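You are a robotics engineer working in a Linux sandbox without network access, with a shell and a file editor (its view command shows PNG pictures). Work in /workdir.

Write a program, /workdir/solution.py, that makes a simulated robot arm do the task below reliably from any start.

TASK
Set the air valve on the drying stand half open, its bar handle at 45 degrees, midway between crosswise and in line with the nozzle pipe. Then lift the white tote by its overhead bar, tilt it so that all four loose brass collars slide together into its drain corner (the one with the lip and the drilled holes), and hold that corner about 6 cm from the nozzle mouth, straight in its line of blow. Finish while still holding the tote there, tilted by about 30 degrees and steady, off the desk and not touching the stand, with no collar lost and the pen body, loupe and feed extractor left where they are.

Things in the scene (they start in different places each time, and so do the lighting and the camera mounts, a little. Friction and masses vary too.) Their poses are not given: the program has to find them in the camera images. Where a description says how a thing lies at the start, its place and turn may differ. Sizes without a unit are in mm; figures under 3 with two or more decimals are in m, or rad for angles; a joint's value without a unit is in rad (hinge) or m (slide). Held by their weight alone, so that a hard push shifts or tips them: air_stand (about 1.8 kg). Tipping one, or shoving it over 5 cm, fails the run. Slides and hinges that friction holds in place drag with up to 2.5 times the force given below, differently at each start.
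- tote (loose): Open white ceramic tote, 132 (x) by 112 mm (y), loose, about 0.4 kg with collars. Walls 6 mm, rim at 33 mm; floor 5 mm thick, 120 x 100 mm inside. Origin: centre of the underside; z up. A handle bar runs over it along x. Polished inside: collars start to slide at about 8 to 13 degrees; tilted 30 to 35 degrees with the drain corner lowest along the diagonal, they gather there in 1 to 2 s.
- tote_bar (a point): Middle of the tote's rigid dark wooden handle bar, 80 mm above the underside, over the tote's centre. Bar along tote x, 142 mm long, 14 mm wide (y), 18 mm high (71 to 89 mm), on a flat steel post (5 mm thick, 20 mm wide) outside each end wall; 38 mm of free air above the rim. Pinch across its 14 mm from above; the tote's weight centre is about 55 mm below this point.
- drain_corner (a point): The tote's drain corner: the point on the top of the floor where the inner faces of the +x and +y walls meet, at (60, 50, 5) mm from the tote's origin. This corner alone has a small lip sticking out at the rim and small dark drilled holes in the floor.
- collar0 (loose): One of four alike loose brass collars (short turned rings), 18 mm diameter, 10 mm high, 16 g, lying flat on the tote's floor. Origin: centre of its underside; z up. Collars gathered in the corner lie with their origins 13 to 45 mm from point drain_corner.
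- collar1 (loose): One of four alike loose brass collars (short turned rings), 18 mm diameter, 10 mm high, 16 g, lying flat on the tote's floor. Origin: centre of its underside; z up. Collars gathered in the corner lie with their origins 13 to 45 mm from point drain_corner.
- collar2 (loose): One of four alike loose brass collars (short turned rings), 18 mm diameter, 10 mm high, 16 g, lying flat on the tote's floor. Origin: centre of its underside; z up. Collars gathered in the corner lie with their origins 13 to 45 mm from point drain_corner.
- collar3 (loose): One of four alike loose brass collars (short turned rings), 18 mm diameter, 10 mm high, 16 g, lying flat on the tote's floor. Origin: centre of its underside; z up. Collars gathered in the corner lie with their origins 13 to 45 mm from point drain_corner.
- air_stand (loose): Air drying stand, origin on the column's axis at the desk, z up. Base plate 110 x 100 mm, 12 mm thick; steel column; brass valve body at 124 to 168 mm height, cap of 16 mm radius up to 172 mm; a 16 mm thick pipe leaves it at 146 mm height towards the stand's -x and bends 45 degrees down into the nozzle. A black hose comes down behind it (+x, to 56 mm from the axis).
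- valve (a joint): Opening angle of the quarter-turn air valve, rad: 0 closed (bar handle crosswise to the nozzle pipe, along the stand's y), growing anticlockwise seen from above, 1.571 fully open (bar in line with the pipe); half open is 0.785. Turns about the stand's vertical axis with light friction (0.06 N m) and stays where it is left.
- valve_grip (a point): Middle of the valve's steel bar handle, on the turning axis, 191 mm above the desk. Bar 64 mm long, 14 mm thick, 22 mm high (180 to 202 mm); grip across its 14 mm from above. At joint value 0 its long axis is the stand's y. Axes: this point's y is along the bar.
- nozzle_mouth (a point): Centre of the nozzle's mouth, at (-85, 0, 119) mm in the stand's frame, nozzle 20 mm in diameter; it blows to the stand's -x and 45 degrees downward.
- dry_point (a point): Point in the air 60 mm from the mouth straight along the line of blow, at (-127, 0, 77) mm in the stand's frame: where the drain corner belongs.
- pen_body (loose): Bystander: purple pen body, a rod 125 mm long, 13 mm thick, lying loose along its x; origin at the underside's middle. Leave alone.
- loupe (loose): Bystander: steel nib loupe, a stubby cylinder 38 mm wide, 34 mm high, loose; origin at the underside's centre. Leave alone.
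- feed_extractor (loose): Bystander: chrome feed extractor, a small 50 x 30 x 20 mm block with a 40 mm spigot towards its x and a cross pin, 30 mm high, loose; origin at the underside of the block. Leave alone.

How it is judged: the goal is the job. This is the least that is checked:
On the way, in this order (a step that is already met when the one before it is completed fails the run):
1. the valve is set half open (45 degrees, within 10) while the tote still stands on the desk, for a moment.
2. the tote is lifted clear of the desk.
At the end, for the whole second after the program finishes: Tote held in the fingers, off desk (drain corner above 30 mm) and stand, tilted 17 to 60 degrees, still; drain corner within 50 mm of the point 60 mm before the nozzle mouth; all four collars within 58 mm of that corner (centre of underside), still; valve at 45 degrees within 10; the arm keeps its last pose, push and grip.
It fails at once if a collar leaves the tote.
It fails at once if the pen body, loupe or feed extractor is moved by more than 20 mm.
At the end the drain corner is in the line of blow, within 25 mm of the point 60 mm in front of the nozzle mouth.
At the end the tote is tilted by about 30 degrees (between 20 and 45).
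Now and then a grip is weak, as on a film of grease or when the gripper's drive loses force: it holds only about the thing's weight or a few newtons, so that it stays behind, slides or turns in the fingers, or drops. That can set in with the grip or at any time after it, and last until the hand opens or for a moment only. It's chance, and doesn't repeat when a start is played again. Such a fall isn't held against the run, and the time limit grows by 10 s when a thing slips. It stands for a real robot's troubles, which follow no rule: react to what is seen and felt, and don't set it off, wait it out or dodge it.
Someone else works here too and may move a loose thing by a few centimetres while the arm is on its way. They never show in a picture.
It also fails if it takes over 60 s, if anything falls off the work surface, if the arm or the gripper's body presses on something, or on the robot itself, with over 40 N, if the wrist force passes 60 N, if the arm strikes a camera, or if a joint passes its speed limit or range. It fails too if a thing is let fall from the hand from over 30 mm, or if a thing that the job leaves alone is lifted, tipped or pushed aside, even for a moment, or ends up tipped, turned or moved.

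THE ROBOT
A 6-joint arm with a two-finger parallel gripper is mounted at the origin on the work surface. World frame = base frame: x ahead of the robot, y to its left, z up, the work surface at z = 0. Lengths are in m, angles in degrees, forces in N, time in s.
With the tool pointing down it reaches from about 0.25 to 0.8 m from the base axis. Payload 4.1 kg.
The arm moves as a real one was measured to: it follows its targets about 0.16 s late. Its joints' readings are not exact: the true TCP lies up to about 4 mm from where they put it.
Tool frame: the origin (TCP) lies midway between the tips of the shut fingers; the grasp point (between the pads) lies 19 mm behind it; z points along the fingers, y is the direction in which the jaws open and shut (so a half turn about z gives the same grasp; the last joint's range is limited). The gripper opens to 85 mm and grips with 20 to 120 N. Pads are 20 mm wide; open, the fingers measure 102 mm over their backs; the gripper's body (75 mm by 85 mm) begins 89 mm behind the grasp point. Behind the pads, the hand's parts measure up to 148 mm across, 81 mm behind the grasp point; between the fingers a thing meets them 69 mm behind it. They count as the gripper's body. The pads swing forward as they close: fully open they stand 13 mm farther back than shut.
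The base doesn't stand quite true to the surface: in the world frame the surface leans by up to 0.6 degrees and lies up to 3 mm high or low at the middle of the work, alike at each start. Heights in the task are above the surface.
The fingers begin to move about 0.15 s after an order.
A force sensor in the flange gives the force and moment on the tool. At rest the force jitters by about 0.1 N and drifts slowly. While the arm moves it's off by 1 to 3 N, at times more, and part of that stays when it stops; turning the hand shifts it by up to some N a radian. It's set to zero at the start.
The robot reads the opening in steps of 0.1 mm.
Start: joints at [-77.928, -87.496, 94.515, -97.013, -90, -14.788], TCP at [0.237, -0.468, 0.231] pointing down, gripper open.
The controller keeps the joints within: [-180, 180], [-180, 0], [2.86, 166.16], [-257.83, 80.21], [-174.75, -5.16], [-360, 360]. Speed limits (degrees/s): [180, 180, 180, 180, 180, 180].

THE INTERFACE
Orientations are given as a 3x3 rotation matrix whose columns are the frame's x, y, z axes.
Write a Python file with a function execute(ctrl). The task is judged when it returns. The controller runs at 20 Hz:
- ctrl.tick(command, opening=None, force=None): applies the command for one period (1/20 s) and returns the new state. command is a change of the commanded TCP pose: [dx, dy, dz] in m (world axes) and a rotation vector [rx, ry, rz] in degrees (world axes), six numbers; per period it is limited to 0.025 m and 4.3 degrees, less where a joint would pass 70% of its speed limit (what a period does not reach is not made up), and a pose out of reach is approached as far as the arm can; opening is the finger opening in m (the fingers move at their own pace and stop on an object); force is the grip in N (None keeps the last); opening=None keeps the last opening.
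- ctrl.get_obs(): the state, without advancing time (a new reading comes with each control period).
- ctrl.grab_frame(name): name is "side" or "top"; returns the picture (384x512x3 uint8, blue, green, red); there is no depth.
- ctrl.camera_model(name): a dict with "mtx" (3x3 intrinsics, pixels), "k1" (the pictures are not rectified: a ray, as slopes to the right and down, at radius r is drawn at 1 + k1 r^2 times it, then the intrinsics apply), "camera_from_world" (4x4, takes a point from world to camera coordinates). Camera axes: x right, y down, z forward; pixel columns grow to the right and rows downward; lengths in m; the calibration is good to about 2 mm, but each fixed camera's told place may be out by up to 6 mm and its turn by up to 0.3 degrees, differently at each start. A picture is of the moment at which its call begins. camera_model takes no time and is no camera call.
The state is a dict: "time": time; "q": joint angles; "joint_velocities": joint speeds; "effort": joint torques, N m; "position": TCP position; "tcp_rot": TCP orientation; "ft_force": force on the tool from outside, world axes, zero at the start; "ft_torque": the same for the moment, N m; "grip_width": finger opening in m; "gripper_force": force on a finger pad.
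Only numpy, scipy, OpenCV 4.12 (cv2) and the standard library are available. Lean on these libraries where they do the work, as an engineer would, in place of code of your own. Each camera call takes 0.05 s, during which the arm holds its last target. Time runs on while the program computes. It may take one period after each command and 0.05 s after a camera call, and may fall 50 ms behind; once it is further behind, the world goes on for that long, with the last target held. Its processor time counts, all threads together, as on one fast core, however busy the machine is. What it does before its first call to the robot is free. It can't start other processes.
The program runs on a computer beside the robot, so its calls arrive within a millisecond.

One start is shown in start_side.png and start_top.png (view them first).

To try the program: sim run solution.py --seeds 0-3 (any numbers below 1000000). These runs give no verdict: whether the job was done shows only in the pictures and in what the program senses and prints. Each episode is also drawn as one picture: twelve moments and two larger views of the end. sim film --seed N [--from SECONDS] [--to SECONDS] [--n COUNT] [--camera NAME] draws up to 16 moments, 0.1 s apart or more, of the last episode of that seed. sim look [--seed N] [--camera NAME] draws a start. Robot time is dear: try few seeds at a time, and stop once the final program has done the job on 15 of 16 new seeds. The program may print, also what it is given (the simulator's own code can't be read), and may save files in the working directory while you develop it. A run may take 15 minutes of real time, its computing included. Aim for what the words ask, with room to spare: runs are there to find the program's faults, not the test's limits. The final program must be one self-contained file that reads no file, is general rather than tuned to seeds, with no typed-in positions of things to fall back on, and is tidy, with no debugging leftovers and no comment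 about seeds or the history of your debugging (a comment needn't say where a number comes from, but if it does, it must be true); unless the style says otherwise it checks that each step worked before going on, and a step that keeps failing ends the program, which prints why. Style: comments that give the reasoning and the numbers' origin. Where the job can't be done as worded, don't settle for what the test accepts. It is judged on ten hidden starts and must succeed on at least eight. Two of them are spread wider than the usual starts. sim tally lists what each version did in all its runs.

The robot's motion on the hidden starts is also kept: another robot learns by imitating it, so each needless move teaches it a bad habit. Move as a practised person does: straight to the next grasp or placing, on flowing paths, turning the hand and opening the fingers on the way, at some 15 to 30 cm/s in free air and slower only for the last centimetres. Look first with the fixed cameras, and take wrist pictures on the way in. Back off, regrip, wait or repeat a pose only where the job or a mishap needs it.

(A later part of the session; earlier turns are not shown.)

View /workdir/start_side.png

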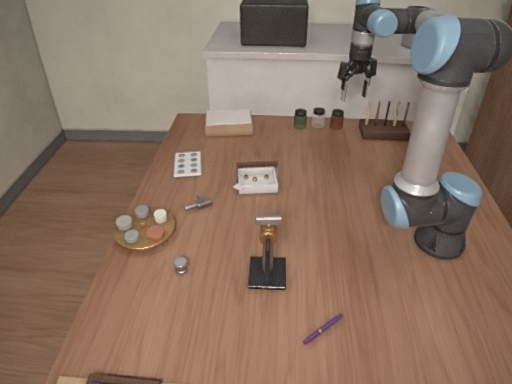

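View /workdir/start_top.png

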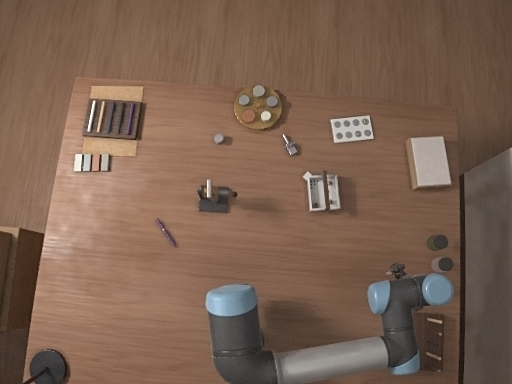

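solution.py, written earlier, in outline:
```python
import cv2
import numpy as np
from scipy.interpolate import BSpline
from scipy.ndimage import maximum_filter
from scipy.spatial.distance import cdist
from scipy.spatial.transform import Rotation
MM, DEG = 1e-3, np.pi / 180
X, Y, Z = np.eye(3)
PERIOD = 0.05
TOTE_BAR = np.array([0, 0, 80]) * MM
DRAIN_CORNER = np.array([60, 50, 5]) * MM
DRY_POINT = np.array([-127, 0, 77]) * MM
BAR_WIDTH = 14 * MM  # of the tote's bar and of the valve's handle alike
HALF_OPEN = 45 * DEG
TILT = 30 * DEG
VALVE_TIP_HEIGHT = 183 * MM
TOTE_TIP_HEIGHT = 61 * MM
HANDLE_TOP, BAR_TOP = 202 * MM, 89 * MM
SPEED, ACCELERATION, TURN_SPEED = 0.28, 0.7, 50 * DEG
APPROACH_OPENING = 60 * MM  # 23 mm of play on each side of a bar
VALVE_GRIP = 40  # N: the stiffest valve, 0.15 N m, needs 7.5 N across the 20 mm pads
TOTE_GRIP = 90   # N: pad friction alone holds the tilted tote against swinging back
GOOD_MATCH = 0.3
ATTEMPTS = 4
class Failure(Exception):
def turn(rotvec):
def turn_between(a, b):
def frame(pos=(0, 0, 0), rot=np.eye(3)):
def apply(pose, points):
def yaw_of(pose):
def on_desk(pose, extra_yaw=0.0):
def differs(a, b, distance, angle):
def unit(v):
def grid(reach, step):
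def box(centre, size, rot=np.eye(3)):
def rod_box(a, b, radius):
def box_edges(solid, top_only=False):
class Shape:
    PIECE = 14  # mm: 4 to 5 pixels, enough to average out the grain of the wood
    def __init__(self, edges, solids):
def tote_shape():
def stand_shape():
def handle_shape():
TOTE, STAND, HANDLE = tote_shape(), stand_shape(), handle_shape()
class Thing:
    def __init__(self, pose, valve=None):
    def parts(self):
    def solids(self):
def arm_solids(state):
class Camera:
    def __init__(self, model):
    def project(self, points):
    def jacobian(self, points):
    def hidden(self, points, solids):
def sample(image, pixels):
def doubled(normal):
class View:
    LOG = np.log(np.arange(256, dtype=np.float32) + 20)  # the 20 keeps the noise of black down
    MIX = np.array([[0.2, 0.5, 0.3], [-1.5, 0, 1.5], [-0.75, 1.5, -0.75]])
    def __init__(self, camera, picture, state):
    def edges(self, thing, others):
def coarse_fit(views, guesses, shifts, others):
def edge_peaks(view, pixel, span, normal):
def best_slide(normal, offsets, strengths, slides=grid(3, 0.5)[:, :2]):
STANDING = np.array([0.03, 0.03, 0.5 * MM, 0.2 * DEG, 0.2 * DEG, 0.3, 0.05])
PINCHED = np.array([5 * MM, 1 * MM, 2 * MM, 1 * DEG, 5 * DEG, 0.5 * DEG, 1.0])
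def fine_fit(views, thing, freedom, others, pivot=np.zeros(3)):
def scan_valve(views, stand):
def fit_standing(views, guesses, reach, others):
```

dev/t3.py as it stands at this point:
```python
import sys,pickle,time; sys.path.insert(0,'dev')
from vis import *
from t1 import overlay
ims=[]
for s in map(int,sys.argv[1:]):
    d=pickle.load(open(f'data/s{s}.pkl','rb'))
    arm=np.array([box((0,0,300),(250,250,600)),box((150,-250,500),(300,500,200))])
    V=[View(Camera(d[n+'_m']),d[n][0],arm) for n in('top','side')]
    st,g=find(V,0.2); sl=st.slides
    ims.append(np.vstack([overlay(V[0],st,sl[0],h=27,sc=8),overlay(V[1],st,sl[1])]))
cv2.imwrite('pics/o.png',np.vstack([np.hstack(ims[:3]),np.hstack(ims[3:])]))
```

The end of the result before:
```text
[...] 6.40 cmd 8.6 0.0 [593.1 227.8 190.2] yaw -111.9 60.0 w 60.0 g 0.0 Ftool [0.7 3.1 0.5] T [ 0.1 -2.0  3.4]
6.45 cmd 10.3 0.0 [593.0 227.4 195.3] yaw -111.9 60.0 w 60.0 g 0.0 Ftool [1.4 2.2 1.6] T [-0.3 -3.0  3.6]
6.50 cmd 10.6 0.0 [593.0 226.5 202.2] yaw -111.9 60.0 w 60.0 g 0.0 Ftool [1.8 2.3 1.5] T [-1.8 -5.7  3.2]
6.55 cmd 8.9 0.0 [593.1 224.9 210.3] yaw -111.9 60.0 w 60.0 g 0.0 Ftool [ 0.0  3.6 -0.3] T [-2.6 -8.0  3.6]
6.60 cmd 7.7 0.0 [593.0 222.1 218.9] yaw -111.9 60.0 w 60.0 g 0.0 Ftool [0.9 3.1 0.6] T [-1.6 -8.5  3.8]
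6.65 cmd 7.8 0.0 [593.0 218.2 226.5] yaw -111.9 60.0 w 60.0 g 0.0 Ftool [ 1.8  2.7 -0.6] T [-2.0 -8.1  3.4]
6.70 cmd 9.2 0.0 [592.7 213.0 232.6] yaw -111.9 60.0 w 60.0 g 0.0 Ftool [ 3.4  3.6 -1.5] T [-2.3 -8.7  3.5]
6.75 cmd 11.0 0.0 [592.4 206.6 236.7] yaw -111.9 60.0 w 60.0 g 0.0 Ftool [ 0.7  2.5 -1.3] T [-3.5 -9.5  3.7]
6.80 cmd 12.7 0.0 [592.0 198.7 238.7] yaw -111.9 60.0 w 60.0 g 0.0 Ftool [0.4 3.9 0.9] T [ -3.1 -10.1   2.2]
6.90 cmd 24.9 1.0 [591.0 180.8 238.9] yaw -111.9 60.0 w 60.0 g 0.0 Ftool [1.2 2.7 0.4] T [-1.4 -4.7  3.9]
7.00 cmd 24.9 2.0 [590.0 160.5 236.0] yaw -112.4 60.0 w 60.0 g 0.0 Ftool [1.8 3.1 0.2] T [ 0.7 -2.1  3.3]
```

```bash
cd /workdir; cat > dev/ov.py <<'E'
import sys,pickle,time; sys.path.insert(0,'.')
from solution import *
import solution as S
np.set_printoptions(precision=1,suppress=True,linewidth=200)
def overlay(v,pic,th,k,others=(),h=45,sc=5,draw=True):
    pl,px,sp,n,_=v.edges(th,others); px=px+th.slides[k]
    c=v.camera.project(apply(th.pose,np.array([0,0,.04 if th.valve is None else .1]))).astype(int)
    im=cv2.copyMakeBorder(pic,h,h,h,h,0)[c[1]:c[1]+2*h,c[0]:c[0]+2*h]
    im=cv2.resize(im,None,fx=sc,fy=sc,interpolation=cv2.INTER_CUBIC)
    im=np.clip(im*(130/np.median(im)),0,255).astype(np.uint8)
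    for p,s in zip(px,sp):
        a,b=[tuple(np.round((p+t*s-c+h+.5)*sc-.5).astype(int)) for t in(-.2,.2)]
        if draw: cv2.line(im,a,b,(0,255,0),1)
    return im
F=lambda g:Chore(g).finish()
if __name__=='__main__':
  rows=[]
  for s in (0,1):
    d=pickle.load(open(f'data/run{s}.pkl','rb')); C={n:Camera(m) for n,m in d['M'].items()}
    fr=d['frames']; V=[View(C[n],f,o) for n,o,f in fr]
    st=F(search(V[:2],0.,[]))
    r=[overlay(V[k],fr[k][2],st,k) for k in(0,1)]
    for k in(0,1): V[k].camera.shift+=st.slides[k]
    i=[i for i,f in enumerate(fr) if f[0]=='top'][1]
    s2=F(track(V[i:i+2],st,[])); r+=[overlay(V[i+k],fr[i+k][2],s2,k) for k in(0,1)]
    rows.append(np.hstack(r))
    if s==0:
        to=F(search(V[:2],None,[st])); 
        o=[o for c,op,o in d['log'] if o['time']>10.42][0]
        grip=np.linalg.inv(frame(o['position'],o['tcp_rot']))@on_desk(to.pose)
        h=F(fit_in_hand(V[-2:],grip,[s2]))
        rows.append(np.hstack([overlay(V[k-2],fr[k-2][2],h,k,[s2],draw=dr) for k in(0,1) for dr in(0,1)]))
  cv2.imwrite('pics/o.png',np.vstack(rows))
E
python3 dev/ov.py
```

View /workdir/pics/o.png

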